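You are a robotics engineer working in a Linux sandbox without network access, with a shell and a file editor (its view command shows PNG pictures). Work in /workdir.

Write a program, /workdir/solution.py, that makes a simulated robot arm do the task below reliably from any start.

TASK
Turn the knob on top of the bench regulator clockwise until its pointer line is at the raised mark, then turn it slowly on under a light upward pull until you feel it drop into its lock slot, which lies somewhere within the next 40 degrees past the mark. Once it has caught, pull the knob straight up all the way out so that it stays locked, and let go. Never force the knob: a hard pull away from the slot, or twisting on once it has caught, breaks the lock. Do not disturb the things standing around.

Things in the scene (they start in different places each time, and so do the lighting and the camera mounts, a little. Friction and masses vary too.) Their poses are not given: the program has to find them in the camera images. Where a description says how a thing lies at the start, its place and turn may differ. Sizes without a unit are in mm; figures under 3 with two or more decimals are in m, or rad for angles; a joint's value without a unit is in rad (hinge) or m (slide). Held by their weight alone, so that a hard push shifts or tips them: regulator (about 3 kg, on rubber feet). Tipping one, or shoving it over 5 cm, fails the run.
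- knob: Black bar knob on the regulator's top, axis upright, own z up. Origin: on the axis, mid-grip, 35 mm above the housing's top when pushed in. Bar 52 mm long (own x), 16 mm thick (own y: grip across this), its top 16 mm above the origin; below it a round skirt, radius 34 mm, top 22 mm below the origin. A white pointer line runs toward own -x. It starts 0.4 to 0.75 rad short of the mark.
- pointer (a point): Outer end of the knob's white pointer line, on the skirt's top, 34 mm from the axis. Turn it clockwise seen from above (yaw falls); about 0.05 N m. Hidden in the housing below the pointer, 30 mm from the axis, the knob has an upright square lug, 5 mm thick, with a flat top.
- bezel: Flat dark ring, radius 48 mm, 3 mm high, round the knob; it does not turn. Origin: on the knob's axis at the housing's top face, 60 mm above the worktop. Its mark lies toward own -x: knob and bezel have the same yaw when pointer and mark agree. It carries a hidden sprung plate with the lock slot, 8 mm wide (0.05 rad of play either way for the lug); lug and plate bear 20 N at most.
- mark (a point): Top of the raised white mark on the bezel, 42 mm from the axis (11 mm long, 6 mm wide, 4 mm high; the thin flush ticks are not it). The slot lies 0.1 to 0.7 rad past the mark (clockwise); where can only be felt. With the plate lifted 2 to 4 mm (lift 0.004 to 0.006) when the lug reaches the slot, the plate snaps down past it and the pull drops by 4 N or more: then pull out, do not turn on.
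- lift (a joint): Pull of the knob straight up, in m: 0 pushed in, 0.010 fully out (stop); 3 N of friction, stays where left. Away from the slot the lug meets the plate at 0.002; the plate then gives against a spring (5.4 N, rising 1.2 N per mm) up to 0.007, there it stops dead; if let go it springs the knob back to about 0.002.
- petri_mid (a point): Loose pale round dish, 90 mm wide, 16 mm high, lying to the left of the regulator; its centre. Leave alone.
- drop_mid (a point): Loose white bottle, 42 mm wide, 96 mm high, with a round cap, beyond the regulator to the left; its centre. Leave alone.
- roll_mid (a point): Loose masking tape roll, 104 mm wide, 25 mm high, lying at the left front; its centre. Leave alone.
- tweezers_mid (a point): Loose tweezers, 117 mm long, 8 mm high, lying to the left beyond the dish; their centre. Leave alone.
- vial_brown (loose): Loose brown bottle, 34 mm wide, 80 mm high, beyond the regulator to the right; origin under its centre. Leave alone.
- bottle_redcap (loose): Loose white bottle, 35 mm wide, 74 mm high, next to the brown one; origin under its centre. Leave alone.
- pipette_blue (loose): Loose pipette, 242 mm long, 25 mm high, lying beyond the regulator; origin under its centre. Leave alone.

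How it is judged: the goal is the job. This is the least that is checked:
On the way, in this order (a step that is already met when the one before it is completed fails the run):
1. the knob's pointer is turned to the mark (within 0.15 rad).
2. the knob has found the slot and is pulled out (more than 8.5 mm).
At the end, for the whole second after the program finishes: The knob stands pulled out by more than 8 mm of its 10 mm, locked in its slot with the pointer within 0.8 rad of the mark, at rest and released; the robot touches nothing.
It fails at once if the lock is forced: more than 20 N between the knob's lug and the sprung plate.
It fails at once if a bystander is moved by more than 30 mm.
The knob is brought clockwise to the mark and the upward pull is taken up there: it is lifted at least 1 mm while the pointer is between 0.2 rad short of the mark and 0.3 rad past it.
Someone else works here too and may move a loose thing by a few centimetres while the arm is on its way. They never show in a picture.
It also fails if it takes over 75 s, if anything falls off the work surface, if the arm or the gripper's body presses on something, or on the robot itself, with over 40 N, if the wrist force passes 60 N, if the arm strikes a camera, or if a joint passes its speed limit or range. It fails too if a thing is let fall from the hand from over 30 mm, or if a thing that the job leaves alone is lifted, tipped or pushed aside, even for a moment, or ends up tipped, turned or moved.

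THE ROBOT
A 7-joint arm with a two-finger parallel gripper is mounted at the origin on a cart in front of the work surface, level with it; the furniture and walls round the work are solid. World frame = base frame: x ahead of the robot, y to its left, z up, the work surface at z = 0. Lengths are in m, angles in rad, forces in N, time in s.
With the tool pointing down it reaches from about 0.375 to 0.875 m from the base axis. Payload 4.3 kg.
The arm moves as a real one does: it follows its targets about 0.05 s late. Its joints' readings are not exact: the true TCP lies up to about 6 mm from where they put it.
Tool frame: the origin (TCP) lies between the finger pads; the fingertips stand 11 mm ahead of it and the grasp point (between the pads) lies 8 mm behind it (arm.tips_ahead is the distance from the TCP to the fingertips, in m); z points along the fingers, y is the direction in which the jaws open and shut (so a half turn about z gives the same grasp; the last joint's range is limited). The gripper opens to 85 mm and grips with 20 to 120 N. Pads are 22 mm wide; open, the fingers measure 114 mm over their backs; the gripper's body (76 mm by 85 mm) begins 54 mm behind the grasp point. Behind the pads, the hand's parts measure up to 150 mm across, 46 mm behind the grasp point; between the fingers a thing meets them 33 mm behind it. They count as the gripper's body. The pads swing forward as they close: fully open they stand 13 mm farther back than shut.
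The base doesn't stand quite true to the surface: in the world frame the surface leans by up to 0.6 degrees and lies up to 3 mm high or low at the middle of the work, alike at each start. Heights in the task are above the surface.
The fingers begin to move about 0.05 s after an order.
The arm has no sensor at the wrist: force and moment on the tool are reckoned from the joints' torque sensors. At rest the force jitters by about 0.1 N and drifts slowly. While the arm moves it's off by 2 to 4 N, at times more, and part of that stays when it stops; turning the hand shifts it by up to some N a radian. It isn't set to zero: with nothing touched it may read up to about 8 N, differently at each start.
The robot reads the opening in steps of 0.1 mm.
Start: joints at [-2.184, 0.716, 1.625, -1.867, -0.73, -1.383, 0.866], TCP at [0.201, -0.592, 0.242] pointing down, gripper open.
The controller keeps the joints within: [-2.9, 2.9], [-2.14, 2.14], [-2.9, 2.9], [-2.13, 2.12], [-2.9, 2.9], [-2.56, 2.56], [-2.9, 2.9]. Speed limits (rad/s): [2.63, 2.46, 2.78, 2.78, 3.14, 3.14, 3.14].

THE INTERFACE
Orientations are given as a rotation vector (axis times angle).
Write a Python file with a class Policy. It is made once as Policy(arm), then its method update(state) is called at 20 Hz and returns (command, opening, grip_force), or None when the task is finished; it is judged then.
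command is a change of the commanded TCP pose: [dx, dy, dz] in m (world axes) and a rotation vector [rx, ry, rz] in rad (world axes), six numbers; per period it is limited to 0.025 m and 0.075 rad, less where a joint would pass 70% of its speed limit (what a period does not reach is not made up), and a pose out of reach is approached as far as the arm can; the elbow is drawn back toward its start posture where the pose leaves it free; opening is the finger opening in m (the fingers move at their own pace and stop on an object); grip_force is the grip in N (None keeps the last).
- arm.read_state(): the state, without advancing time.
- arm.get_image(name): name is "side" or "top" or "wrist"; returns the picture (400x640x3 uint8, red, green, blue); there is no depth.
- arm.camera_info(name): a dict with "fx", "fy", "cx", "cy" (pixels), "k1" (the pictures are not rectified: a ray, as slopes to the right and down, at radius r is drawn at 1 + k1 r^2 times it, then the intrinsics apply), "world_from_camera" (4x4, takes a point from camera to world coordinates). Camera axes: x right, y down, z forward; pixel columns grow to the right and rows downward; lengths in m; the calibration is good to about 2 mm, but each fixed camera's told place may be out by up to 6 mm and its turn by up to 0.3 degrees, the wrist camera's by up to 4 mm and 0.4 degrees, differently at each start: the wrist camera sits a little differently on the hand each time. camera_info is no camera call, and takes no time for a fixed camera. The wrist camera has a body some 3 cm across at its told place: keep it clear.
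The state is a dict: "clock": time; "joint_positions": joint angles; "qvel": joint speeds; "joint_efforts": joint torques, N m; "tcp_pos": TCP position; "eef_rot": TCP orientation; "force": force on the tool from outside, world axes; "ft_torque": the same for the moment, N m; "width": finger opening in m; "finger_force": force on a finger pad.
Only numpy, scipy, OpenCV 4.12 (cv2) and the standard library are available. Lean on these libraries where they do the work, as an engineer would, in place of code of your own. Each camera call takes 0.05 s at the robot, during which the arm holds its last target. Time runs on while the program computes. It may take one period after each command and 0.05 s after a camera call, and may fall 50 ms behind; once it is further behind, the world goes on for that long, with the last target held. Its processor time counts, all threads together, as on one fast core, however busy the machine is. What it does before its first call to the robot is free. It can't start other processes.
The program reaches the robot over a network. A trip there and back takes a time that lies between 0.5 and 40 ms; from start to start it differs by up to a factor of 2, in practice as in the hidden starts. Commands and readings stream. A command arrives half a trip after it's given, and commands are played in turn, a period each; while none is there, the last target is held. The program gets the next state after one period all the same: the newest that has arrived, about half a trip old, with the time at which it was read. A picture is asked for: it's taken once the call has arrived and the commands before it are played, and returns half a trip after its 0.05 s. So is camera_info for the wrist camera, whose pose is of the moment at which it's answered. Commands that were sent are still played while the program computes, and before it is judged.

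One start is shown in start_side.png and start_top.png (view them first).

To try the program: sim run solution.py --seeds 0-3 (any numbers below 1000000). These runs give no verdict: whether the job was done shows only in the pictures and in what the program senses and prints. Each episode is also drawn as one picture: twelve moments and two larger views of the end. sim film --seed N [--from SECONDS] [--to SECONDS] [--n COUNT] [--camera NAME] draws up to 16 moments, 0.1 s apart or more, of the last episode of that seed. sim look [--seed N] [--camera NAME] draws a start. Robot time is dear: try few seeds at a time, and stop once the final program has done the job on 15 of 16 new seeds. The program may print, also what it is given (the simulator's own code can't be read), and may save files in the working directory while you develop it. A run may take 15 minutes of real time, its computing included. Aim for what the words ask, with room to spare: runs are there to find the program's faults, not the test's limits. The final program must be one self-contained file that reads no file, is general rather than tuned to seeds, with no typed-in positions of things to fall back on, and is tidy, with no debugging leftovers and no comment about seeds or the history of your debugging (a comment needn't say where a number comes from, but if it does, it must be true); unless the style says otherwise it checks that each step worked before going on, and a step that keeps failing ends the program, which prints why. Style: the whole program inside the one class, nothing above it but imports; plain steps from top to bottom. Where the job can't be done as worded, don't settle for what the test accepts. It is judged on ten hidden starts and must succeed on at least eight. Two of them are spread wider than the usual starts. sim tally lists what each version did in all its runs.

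View /workdir/start_side.png

View /workdir/start_top.png

```bash
cd /workdir; ls -la; sim --help; sim run --help; sim look --help; sim film --help; python3 -V; nproc
```

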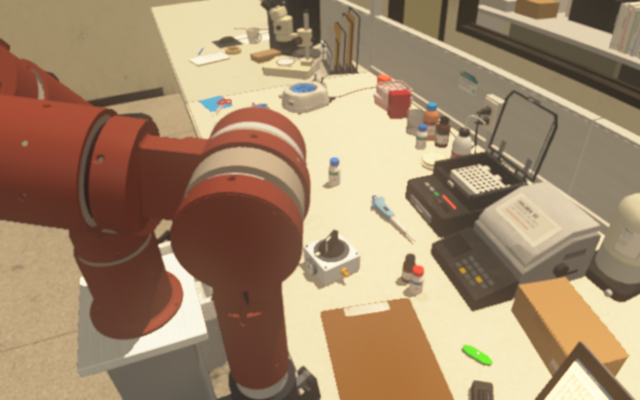

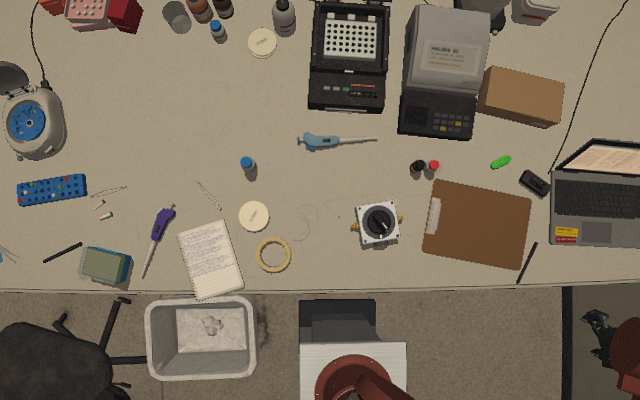

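```text
total 712
drwxr-xr-x  3 agent agent   4096 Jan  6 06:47 .
drwxr-xr-x 23 root  root    4096 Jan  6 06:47 ..
drwxr-xr-x  2 agent agent   4096 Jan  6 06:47 pics
-rw-r--r--  1 agent agent 313515 Jan  1  1970 start_side.png
-rw-r--r--  1 agent agent 400323 Jan  1  1970 start_top.png
usage: sim [-h] {run,look,film,tally} ...

positional arguments:
  {run,look,film,tally}

options:
  -h, --help            show this help message and exit
usage: sim run [-h] [--seeds SEEDS] [--film] program

positional arguments:
  program

options:
  -h, --help     show this help message and exit
  --seeds SEEDS
  --film
usage: sim look [-h] [--seed SEED] [--camera CAMERA]

options:
  -h, --help       show this help message and exit
  --seed SEED
  --camera CAMERA
usage: sim film [-h] [--seed SEED] [--from START] [--to STOP] [--n N]
                [--camera CAMERA]

options:
  -h, --help       show this help message and exit
  --seed SEED
  --from START
  --to STOP
  --n N
  --camera CAMERA
Python 3.13.15
4
```

```bash
cd /workdir; sim look --seed 1 --camera top; sim look --seed 1 --camera wrist; ls pics
cat > probe.py <<'E'
import numpy as np, cv2
class Policy:
    def __init__(s, arm):
        s.arm=arm
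        np.set_printoptions(precision=4,suppress=True)
        print(arm.read_state(), arm.tips_ahead, [a for a in dir(arm) if not a.startswith('_')])
        import time
        t=int(time.time()*1000)%100000000
        for n in ['side','top','wrist']:
            print(n,arm.camera_info(n))
            cv2.imwrite(f'/workdir/p_{n}_{t}.png',arm.get_image(n)[:,:,::-1])
    def update(s,st): return None
E
sim run probe.py --seeds 0-3; ls
```

```text
picture: /workdir/pics/look_1.png
picture: /workdir/pics/look_2.png
look_1.png
look_2.png
seed 0: ran (1.54 s)
  peaks (forces smoothed over 0.04 s; joint_speed as a share of its limit): {'wrist_N': 0.02, 'joint_speed': 0.0}
  printed:
    {'clock': 0.0, 'joint_positions': array([-2.1844,  0.7162,  1.6243, -1.8671, -0.7299, -1.3833,  0.8659]), 'qvel': array([-0.0008, -0.0002, -0.0007,  0.    ,  0.0002,  0.0009,  0.0001]), 'joint_efforts': array([ -2.6654, -88.5555,  20.4884,  25.8163,  -2.9142,  -0.2563,
             0.1204]), 'tcp_pos': array([ 0.2011, -0.5915,  0.2419]), 'eef_rot': array([-2.5536,  1.8288,  0.0007]), 'force': array([ 2.0553,  2.3421, -3.8205]), 'ft_torque': array([ 0.3911, -0.1722,  0.1027]), 'finger_force': 0.0, 'width': 0.08541} 0.011 ['IKError', 'camera_info', 'get_image', 'read_state', 'tips_ahead']
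    side {'fx': 446.06336463746743, 'fy': 446.06336463746743, 'cx': 320.7712436904793, 'cy': 200.33937353253353, 'k1': -0.10215773813605052, 'world_from_camera': array([[ 0.9186, -0.2386,  0.3152,  0.148 ],
           [-0.3951, -0.53  ,  0.7503, -0.8821],
           [-0.012 , -0.8137, -0.5811,  0.8459],
           [ 0.    ,  0.    ,  0.    ,  1.    ]])}
    top {'fx': 473.19824161592754, 'fy': 473.19824161592754, 'cx': 320.8685644153049, 'cy': 204.83745795920416, 'k1': -0.13171694497399383, 'world_from_camera': array([[ 0.0027, -0.997 ,  0.0773,  0.4773],
           [-1.    , -0.003 , -0.0038,  0.1321],
           [ 0.004 , -0.0773, -0.997 ,  1.3955],
           [ 0.    ,  0.    ,  0.    ,  1.    ]])}
    wrist {'fx': 341.19239494615783, 'fy': 341.19239494615783, 'cx': 320.0402358792024, 'cy': 202.802398729532, 'k1': -0.07143555935836836, 'world_from_camera': array([[-0.9466, -0.3112, -0.0847,  0.2028],
           [-0.3225,  0.9136,  0.2475, -0.6603],
           [ 0.0004,  0.2616, -0.9652,  0.3746],
           [ 0.    ,  0.    ,  0.    ,  1.    ]])}
seed 1: ran (1.52 s)
  peaks (forces smoothed over 0.04 s; joint_speed as a share of its limit): {'wrist_N': 0.02, 'joint_speed': 0.0}
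  printed:
    {'clock': 0.0, 'joint_positions': array([-2.1844,  0.7162,  1.6243, -1.8671, -0.7299, -1.3833,  0.8659]), 'qvel': array([-0.0007,  0.0001,  0.0008,  0.0007,  0.0003,  0.0003,  0.0003]), 'joint_efforts': array([ -0.1144, -87.3218,  21.1822,  23.117 ,  -1.1124,  -0.2557,
            -0.0058]), 'tcp_pos': array([ 0.2011, -0.5915,  0.2419]), 'eef_rot': array([-2.5536,  1.8288,  0.0006]), 'force': array([-0.0955, -3.3794, -1.0161]), 'ft_torque': array([ 0.0054, -0.0078, -0.0136]), 'finger_force': 0.0, 'width': 0.08541} 0.011 ['IKError', 'camera_info', 'get_image', 'read_state', 'tips_ahead']
    side {'fx': 446.06336463746743, 'fy': 446.06336463746743, 'cx': 320.7712436904793, 'cy': 200.33937353253353, 'k1': -0.10215773813605052, 'world_from_camera': array([[ 0.925 , -0.2317,  0.3012,  0.1654],
           [-0.38  , -0.5621,  0.7346, -0.877 ],
           [-0.0009, -0.794 , -0.6079,  0.8692],
           [ 0.    ,  0.    ,  0.    ,  1.    ]])}
    top {'fx': 473.19824161592754, 'fy': 473.19824161592754, 'cx': 320.8685644153049, 'cy': 204.83745795920416, 'k1': -0.13171694497399383, 'world_from_camera': array([[-0.0194, -0.9984,  0.0527,  0.4772],
           [-0.9998,  0.0189, -0.009 ,  0.1214],
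           [ 0.0079, -0.0529, -0.9986,  1.391 ],
           [ 0.    ,  0.    ,  0.    ,  1.    ]])}
    wrist {'fx': 341.19239494615783, 'fy': 341.19239494615783, 'cx': 320.0402358792024, 'cy': 202.802398729532, 'k1': -0.07143555935836836, 'world_from_camera': array([[-0.9466, -0.3112, -0.0847,  0.2028],
           [-0.3225,  0.9136,  0.2475, -0.6603],
           [ 0.0004,  0.2616, -0.9652,  0.3746],
           [ 0.    ,  0.    ,  0.    ,  1.    ]])}
seed 2: ran (1.5 s)
  peaks (forces smoothed over 0.04 s; joint_speed as a share of its limit): {'wrist_N': 0.02, 'joint_speed': 0.0}
  printed:
    {'clock': 0.0, 'joint_positions': array([-2.1844,  0.7162,  1.6243, -1.8671, -0.7299, -1.3833,  0.8659]), 'qvel': array([ 0.0004,  0.0004,  0.0004, -0.0005,  0.0002, -0.    ,  0.0001]), 'joint_efforts': array([ -0.7241, -88.4036,  21.405 ,  24.7199,  -2.0196,  -0.2552,
             0.0211]), 'tcp_pos': array([ 0.2012, -0.5915,  0.2419]), 'eef_rot': array([-2.5537,  1.8288,  0.0006]), 'force': array([-0.168 , -0.3451, -3.5838]), 'ft_torque': array([ 0.0763, -0.2663,  0.0188]), 'finger_force': 0.0, 'width': 0.08541} 0.011 ['IKError', 'camera_info', 'get_image', 'read_state', 'tips_ahead']
    side {'fx': 446.06336463746743, 'fy': 446.06336463746743, 'cx': 320.7712436904793, 'cy': 200.33937353253353, 'k1': -0.10215773813605052, 'world_from_camera': array([[ 0.9248, -0.2239,  0.3077,  0.1705],
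           [-0.3804, -0.5294,  0.7583, -0.8821],
           [-0.0069, -0.8183, -0.5747,  0.8644],
           [ 0.    ,  0.    ,  0.    ,  1.    ]])}
    top {'fx': 473.19824161592754, 'fy': 473.19824161592754, 'cx': 320.8685644153049, 'cy': 204.83745795920416, 'k1': -0.13171694497399383, 'world_from_camera': array([[-0.0294, -0.9968,  0.0747,  0.4632],
           [-0.9996,  0.0295,  0.0005,  0.1139],
           [-0.0027, -0.0747, -0.9972,  1.4198],
           [ 0.    ,  0.    ,  0.    ,  1.    ]])}
    wrist {'fx': 341.19239494615783, 'fy': 341.19239494615783, 'cx': 320.0402358792024, 'cy': 202.802398729532, 'k1': -0.07143555935836836, 'world_from_camera': array([[-0.9466, -0.3112, -0.0847,  0.2028],
           [-0.3225,  0.9136,  0.2475, -0.6603],
           [ 0.0004,  0.2616, -0.9652,  0.3746],
           [ 0.    ,  0.    ,  0.    ,  1.    ]])}
seed 3: ran (1.52 s)
  peaks (forces smoothed over 0.04 s; joint_speed as a share of its limit): {'wrist_N': 0.02, 'joint_speed': 0.0}
  printed:
    {'clock': 0.0, 'joint_positions': array([-2.1844,  0.7162,  1.6243, -1.8671, -0.7298, -1.3833,  0.8659]), 'qvel': array([ 0.    ,  0.0006, -0.0002, -0.0004, -0.0002, -0.0007, -0.    ]), 'joint_efforts': array([ -1.9328, -86.2334,  19.3702,  23.5651,  -1.8139,  -0.3404,
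             0.0778]), 'tcp_pos': array([ 0.2011, -0.5915,  0.2419]), 'eef_rot': array([-2.5536,  1.8288,  0.0007]), 'force': array([1.4541, 0.7549, 1.6217]), 'ft_torque': array([-0.0228, -0.1051,  0.0554]), 'finger_force': 0.0, 'width': 0.08541} 0.011 ['IKError', 'camera_info', 'get_image', 'read_state', 'tips_ahead']
    side {'fx': 446.06336463746743, 'fy': 446.06336463746743, 'cx': 320.7712436904793, 'cy': 200.33937353253353, 'k1': -0.10215773813605052, 'world_from_camera': array([[ 0.9285, -0.1927,  0.3176,  0.1475],
           [-0.37  , -0.5554,  0.7448, -0.8845],
           [ 0.0329, -0.809 , -0.5869,  0.8609],
           [ 0.    ,  0.    ,  0.    ,  1.    ]])}
    top {'fx': 473.19824161592754, 'fy': 473.19824161592754, 'cx': 320.8685644153049, 'cy': 204.83745795920416, 'k1': -0.13171694497399383, 'world_from_camera': array([[-0.0125, -0.9981,  0.0605,  0.4785],
           [-0.9999,  0.0125,  0.0001,  0.1135],
           [-0.0009, -0.0605, -0.9982,  1.4149],
           [ 0.    ,  0.    ,  0.    ,  1.    ]])}
    wrist {'fx': 341.19239494615783, 'fy': 341.19239494615783, 'cx': 320.0402358792024, 'cy': 202.802398729532, 'k1': -0.07143555935836836, 'world_from_camera': array([[-0.9466, -0.3112, -0.0847,  0.2028],
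           [-0.3225,  0.9136,  0.2475, -0.6603],
           [ 0.0004,  0.2616, -0.9652,  0.3746],
           [ 0.    ,  0.    ,  0.    ,  1.    ]])}
4 run
p_side_18056003.png
p_side_18056241.png
p_side_18056246.png
p_side_18056258.png
p_top_18056003.png
p_top_18056241.png
p_top_18056246.png
p_top_18056258.png
p_wrist_18056003.png
p_wrist_18056241.png
p_wrist_18056246.png
p_wrist_18056258.png
pics
probe.py
start_side.png
start_top.png
```

```bash
cd /workdir; python3 -c "
import cv2,glob,numpy as np
f=sorted(glob.glob('p_top*'));I=[cv2.imread(x) for x in f]
cv2.imwrite('m.png',np.vstack([np.hstack(I[:2]),np.hstack(I[2:])]))
cv2.imwrite('m2.png',np.hstack([cv2.resize(i[160:290,310:440],None,fx=3.5,fy=3.5,interpolation=cv2.INTER_CUBIC) for i in I]))
"
```

View /workdir/m.png

View /workdir/m2.png

View /workdir/pics/look_2.png

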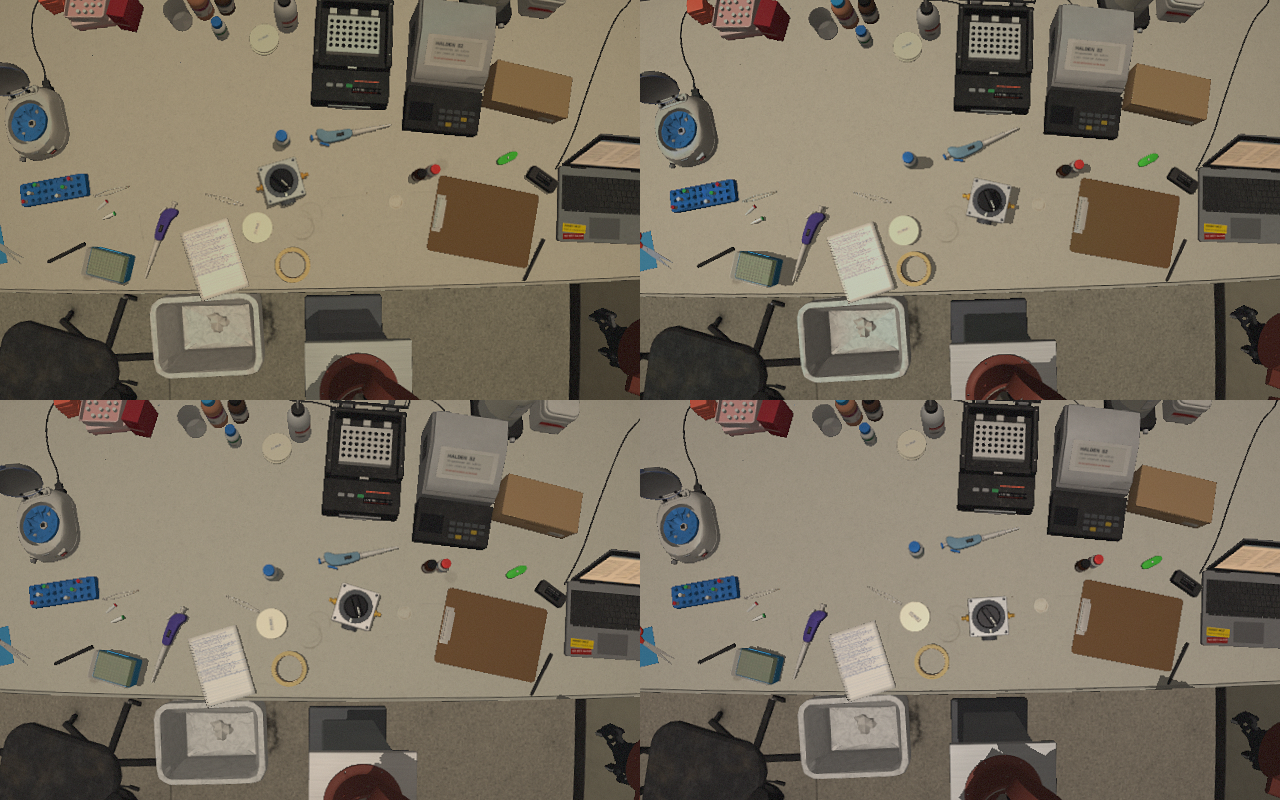

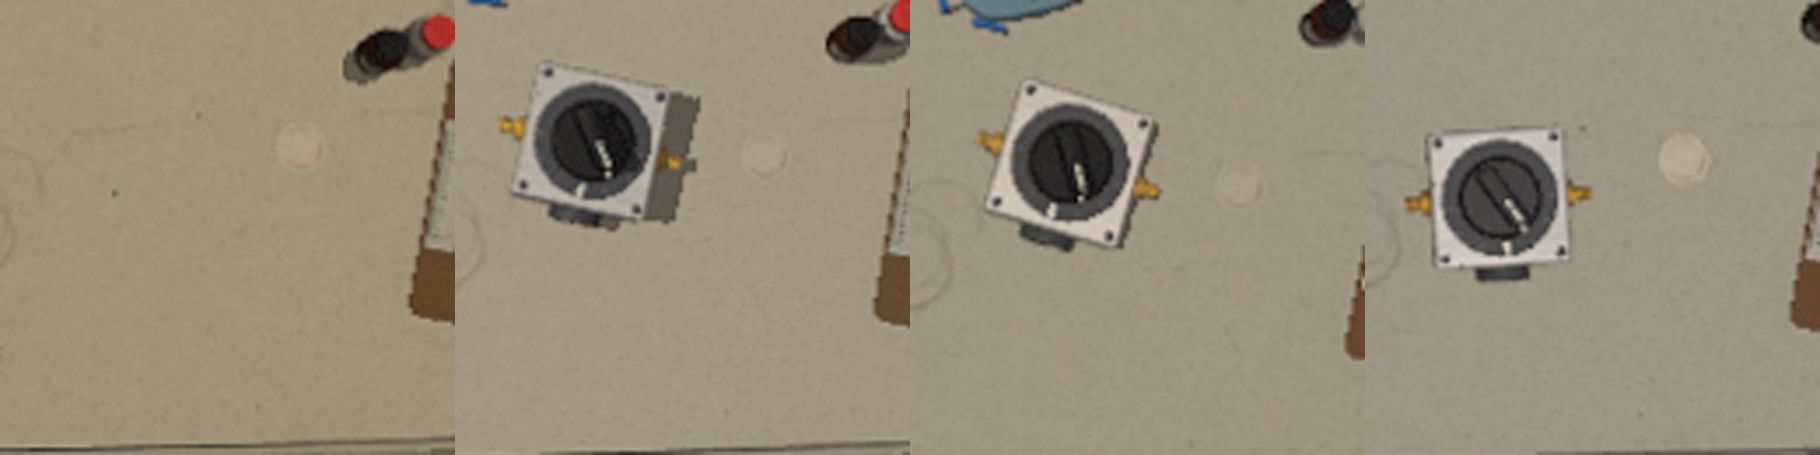

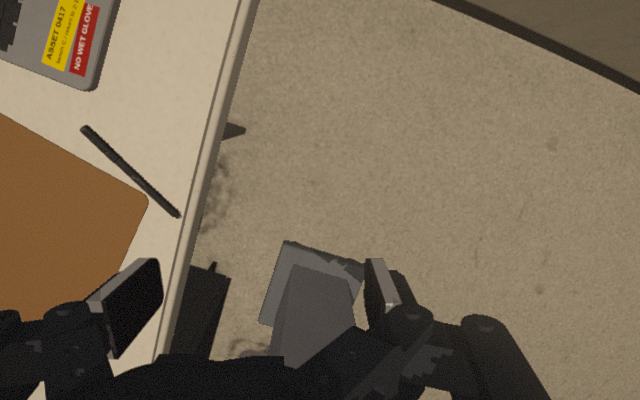

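```bash
cd /workdir; mkdir -p data; mv p_*.png data/
cat > probe.py <<'E'
import numpy as np, cv2, pickle, time
from scipy.spatial.transform import Rotation as R
class Policy:
    def __init__(s, arm):
        s.arm=arm; s.g=s.run(); s.data=[]; s.log=[]
        np.set_printoptions(precision=4,suppress=True)
    def update(s,st):
        s.st=st; s.log.append(st)
        c=next(s.g,None)
        return None if c is None else (c,0.085,40)
    def proj(s,c,P):
        T=np.array(c['world_from_camera']); q=(P-T[:3,3])@T[:3,:3]; u=q[...,:2]/q[...,2:]
        u=u*(1+c['k1']*(u**2).sum(-1,keepdims=True)); return u*[c['fx'],c['fy']]+[c['cx'],c['cy']]
    def move(s,p,yaw,T):
        dp=p-s.p; Rt=R.from_euler('z',yaw)*R.from_euler('x',np.pi); dr=(Rt*s.R.inv()).as_rotvec()
        n=int(T*20); t=np.linspace(0,1,n+1)
        for f in np.diff(t*t*(3-2*t)): yield np.r_[dp,dr]*f
        s.p=p; s.R=Rt
        for i in range(10): yield np.zeros(6)
        print(s.st['clock'],s.st['tcp_pos']-p,(R.from_rotvec(s.st['eef_rot'])*Rt.inv()).as_rotvec(),s.st['force'],s.st['joint_positions'])
    def snap(s,n):
        s.data.append((n,s.arm.get_image(n),s.arm.camera_info(n),s.st))
    def run(s):
        s.p=s.st['tcp_pos'].copy(); s.R=R.from_rotvec(s.st['eef_rot'])
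        s.snap('top'); _,im,c,_=s.data[-1]
        X,Y=np.meshgrid(np.arange(.3,.85,.002),np.arange(-.4,.5,.002),indexing='ij')
        uv=s.proj(c,np.dstack([X,Y,X*0+.063])).astype('f4')
        g=cv2.remap(cv2.cvtColor(im,cv2.COLOR_RGB2GRAY),uv,None,cv2.INTER_LINEAR)
        r=np.hypot(*np.mgrid[-28:29,-28:29])*.002
        t=np.where(r<.034,40,np.where(r<.048,75,190)).astype('u1')
        m=cv2.matchTemplate(g,t,cv2.TM_CCOEFF_NORMED,mask=(r<.056).astype('u1'))
        i,j=np.unravel_index(np.nanargmax(m),m.shape); k=np.array([X[i+28,j+28],Y[i+28,j+28],0]); print(k,m[i,j])
        yield from s.move(k+[-.066,-.02,.24],0,3.5); s.snap('wrist')
        yield from s.move(k+[-.066,-.02,.18],0,1); s.snap('wrist')
        for y in (-.9,0,.9):
            yield from s.move(k+[0,0,.17],y,1.5); s.snap('wrist')
        yield from s.move(k+[0,0,.14],.5,1); s.snap('wrist'); s.snap('side')
        pickle.dump((k,s.data,s.log),open(f'/workdir/data/d_{k[0]:.3f}_{k[1]:.3f}.pk','wb'))
E
sim run probe.py --seeds 0-2
python3 -c "
import cv2,glob,pickle,numpy as np
for n,f in enumerate(sorted(glob.glob('data/d_*'))):
    k,d,l=pickle.load(open(f,'rb')); I=[x[1][:,:,::-1] for x in d[1:7]]
    cv2.imwrite(f'm{n}.png',np.vstack([np.hstack(I[:3]),np.hstack(I[3:])]))
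"
```

View /workdir/m0.png

View /workdir/m2.png

```text
seed 0: ran (15.06 s)
  peaks (forces smoothed over 0.04 s; joint_speed as a share of its limit): {'wrist_N': 4.51, 'joint_speed': 0.89}
  printed:
    [0.578 0.03  0.   ] 0.93606025
    4.0667 [-0.0015 -0.0024 -0.0005] [ 0.0002  0.0026 -0.0049] [-7.6108 -0.5889 -4.66  ] [-0.6148  0.2531  0.9238 -2.0325 -0.2433 -0.971   0.438 ]
    5.6667 [-0.002 -0.002 -0.001] [-0.0002  0.0035 -0.0035] [-6.8953 -1.6215 -3.7184] [-0.5267  0.3505  0.8294 -2.0971 -0.347  -0.8366  0.5136]
    7.7667 [-0.0017 -0.0035 -0.0002] [ 0.0018  0.0014 -0.0068] [ 0.9184  3.6343 -5.2945] [-0.4271  0.4821  0.7675 -1.9151 -0.4169 -0.911   1.4524]
    9.8667 [-0.0018 -0.0031 -0.0005] [ 0.0001  0.0028 -0.0055] [-5.9627 -0.9715 -3.8094] [-0.6367  0.5111  1.0694 -1.9931 -0.5479 -0.964   0.7147]
    11.975 [-0.0016 -0.003  -0.0003] [-0.0024  0.0015 -0.006 ] [-6.5477 -6.7698 -5.2786] [-0.7809  0.5717  1.3006 -2.0434 -0.6525 -1.0368 -0.0498]
    13.575 [-0.0019 -0.0032 -0.0004] [-0.0019  0.0027 -0.0056] [-7.2464 -4.6982 -3.52  ] [-0.6884  0.5865  1.153  -2.0471 -0.6702 -0.9535  0.3303]
seed 1: ran (14.97 s)
  peaks (forces smoothed over 0.04 s; joint_speed as a share of its limit): {'wrist_N': 7.91, 'joint_speed': 0.93}
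  printed:
    [0.62 0.22 0.  ] 0.9225103
    4.0583 [-0.0088 -0.0192 -0.0014] [-0.0015  0.0086 -0.0294] [ 1.9077  4.1305 -1.8299] [-0.3212  0.3951  0.9947 -1.8829 -0.3714 -1.0736  0.8521]
    5.65 [-0.0098 -0.0178 -0.003 ] [-0.0004  0.0115 -0.0279] [1.6624 3.0438 0.2798] [-0.3335  0.4912  1.0265 -1.9721 -0.502  -0.9721  0.9678]
    7.7417 [-0.0091 -0.0195 -0.0023] [ 0.0072  0.0072 -0.0296] [ 1.6423 -1.9002 -0.3082] [-0.3357  0.6492  1.0895 -1.8027 -0.6347 -1.0958  1.91  ]
    9.8333 [-0.0091 -0.0187 -0.0019] [-0.0012  0.0096 -0.0272] [ 1.7397  3.0696 -0.084 ] [-0.5182  0.7994  1.4466 -1.8682 -0.8289 -1.2821  1.2109]
    11.9167 [-0.0092 -0.0212 -0.0025] [-0.0115  0.0051 -0.0296] [-0.3121  4.6953 -2.0232] [-0.5676  0.8912  1.5818 -1.8919 -0.9129 -1.3919  0.3923]
    13.5083 [-0.0092 -0.0186 -0.0023] [-0.0061  0.0084 -0.029 ] [1.3798 4.7848 0.3045] [-0.5195  0.8721  1.4599 -1.8999 -0.9121 -1.2869  0.7677]
seed 2: ran (14.91 s)
  peaks (forces smoothed over 0.04 s; joint_speed as a share of its limit): {'wrist_N': 7.96, 'joint_speed': 0.89}; upsets: ['regulator was moved 19 mm at 4.9 s']
  printed:
    [0.578 0.034 0.   ] 0.9173888
    4.0583 [-0.0015 -0.0025 -0.0004] [ 0.0001  0.0027 -0.0051] [ 0.5125 -0.4311 -2.4289] [-0.6003  0.2535  0.9149 -2.0304 -0.2421 -0.971   0.443 ]
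    5.6417 [-0.0021 -0.0021 -0.001 ] [-0.0003  0.0037 -0.0039] [-0.1331  1.0974 -2.9604] [-0.515   0.3506  0.8241 -2.0958 -0.3455 -0.8365  0.5192]
    7.725 [-0.0017 -0.0035 -0.0003] [ 0.0019  0.0016 -0.0069] [-0.4701 -0.4426 -4.241 ] [-0.4199  0.4825  0.7672 -1.9146 -0.4167 -0.9112  1.4591]
    9.8083 [-0.0019 -0.0032 -0.0005] [ 0.      0.0029 -0.0056] [-0.9033  0.5597 -3.7329] [-0.6296  0.5114  1.0693 -1.9926 -0.548  -0.9644  0.7216]
    11.8833 [-0.0017 -0.0031 -0.0004] [-0.0025  0.0016 -0.0063] [-1.6283  0.7858 -2.6875] [-0.7739  0.572   1.3004 -2.043  -0.6528 -1.0371 -0.0427]
    13.4583 [-0.002  -0.0033 -0.0004] [-0.0021  0.0027 -0.0058] [-1.6754  0.3854 -3.4014] [-0.6814  0.5867  1.1529 -2.0467 -0.6704 -0.9539  0.3374]
seed 0 drawn, picture: /workdir/pics/film_7_0.png
seed 1 drawn, picture: /workdir/pics/film_7_1.png
seed 2 drawn, picture: /workdir/pics/film_7_2.png
3 run
```

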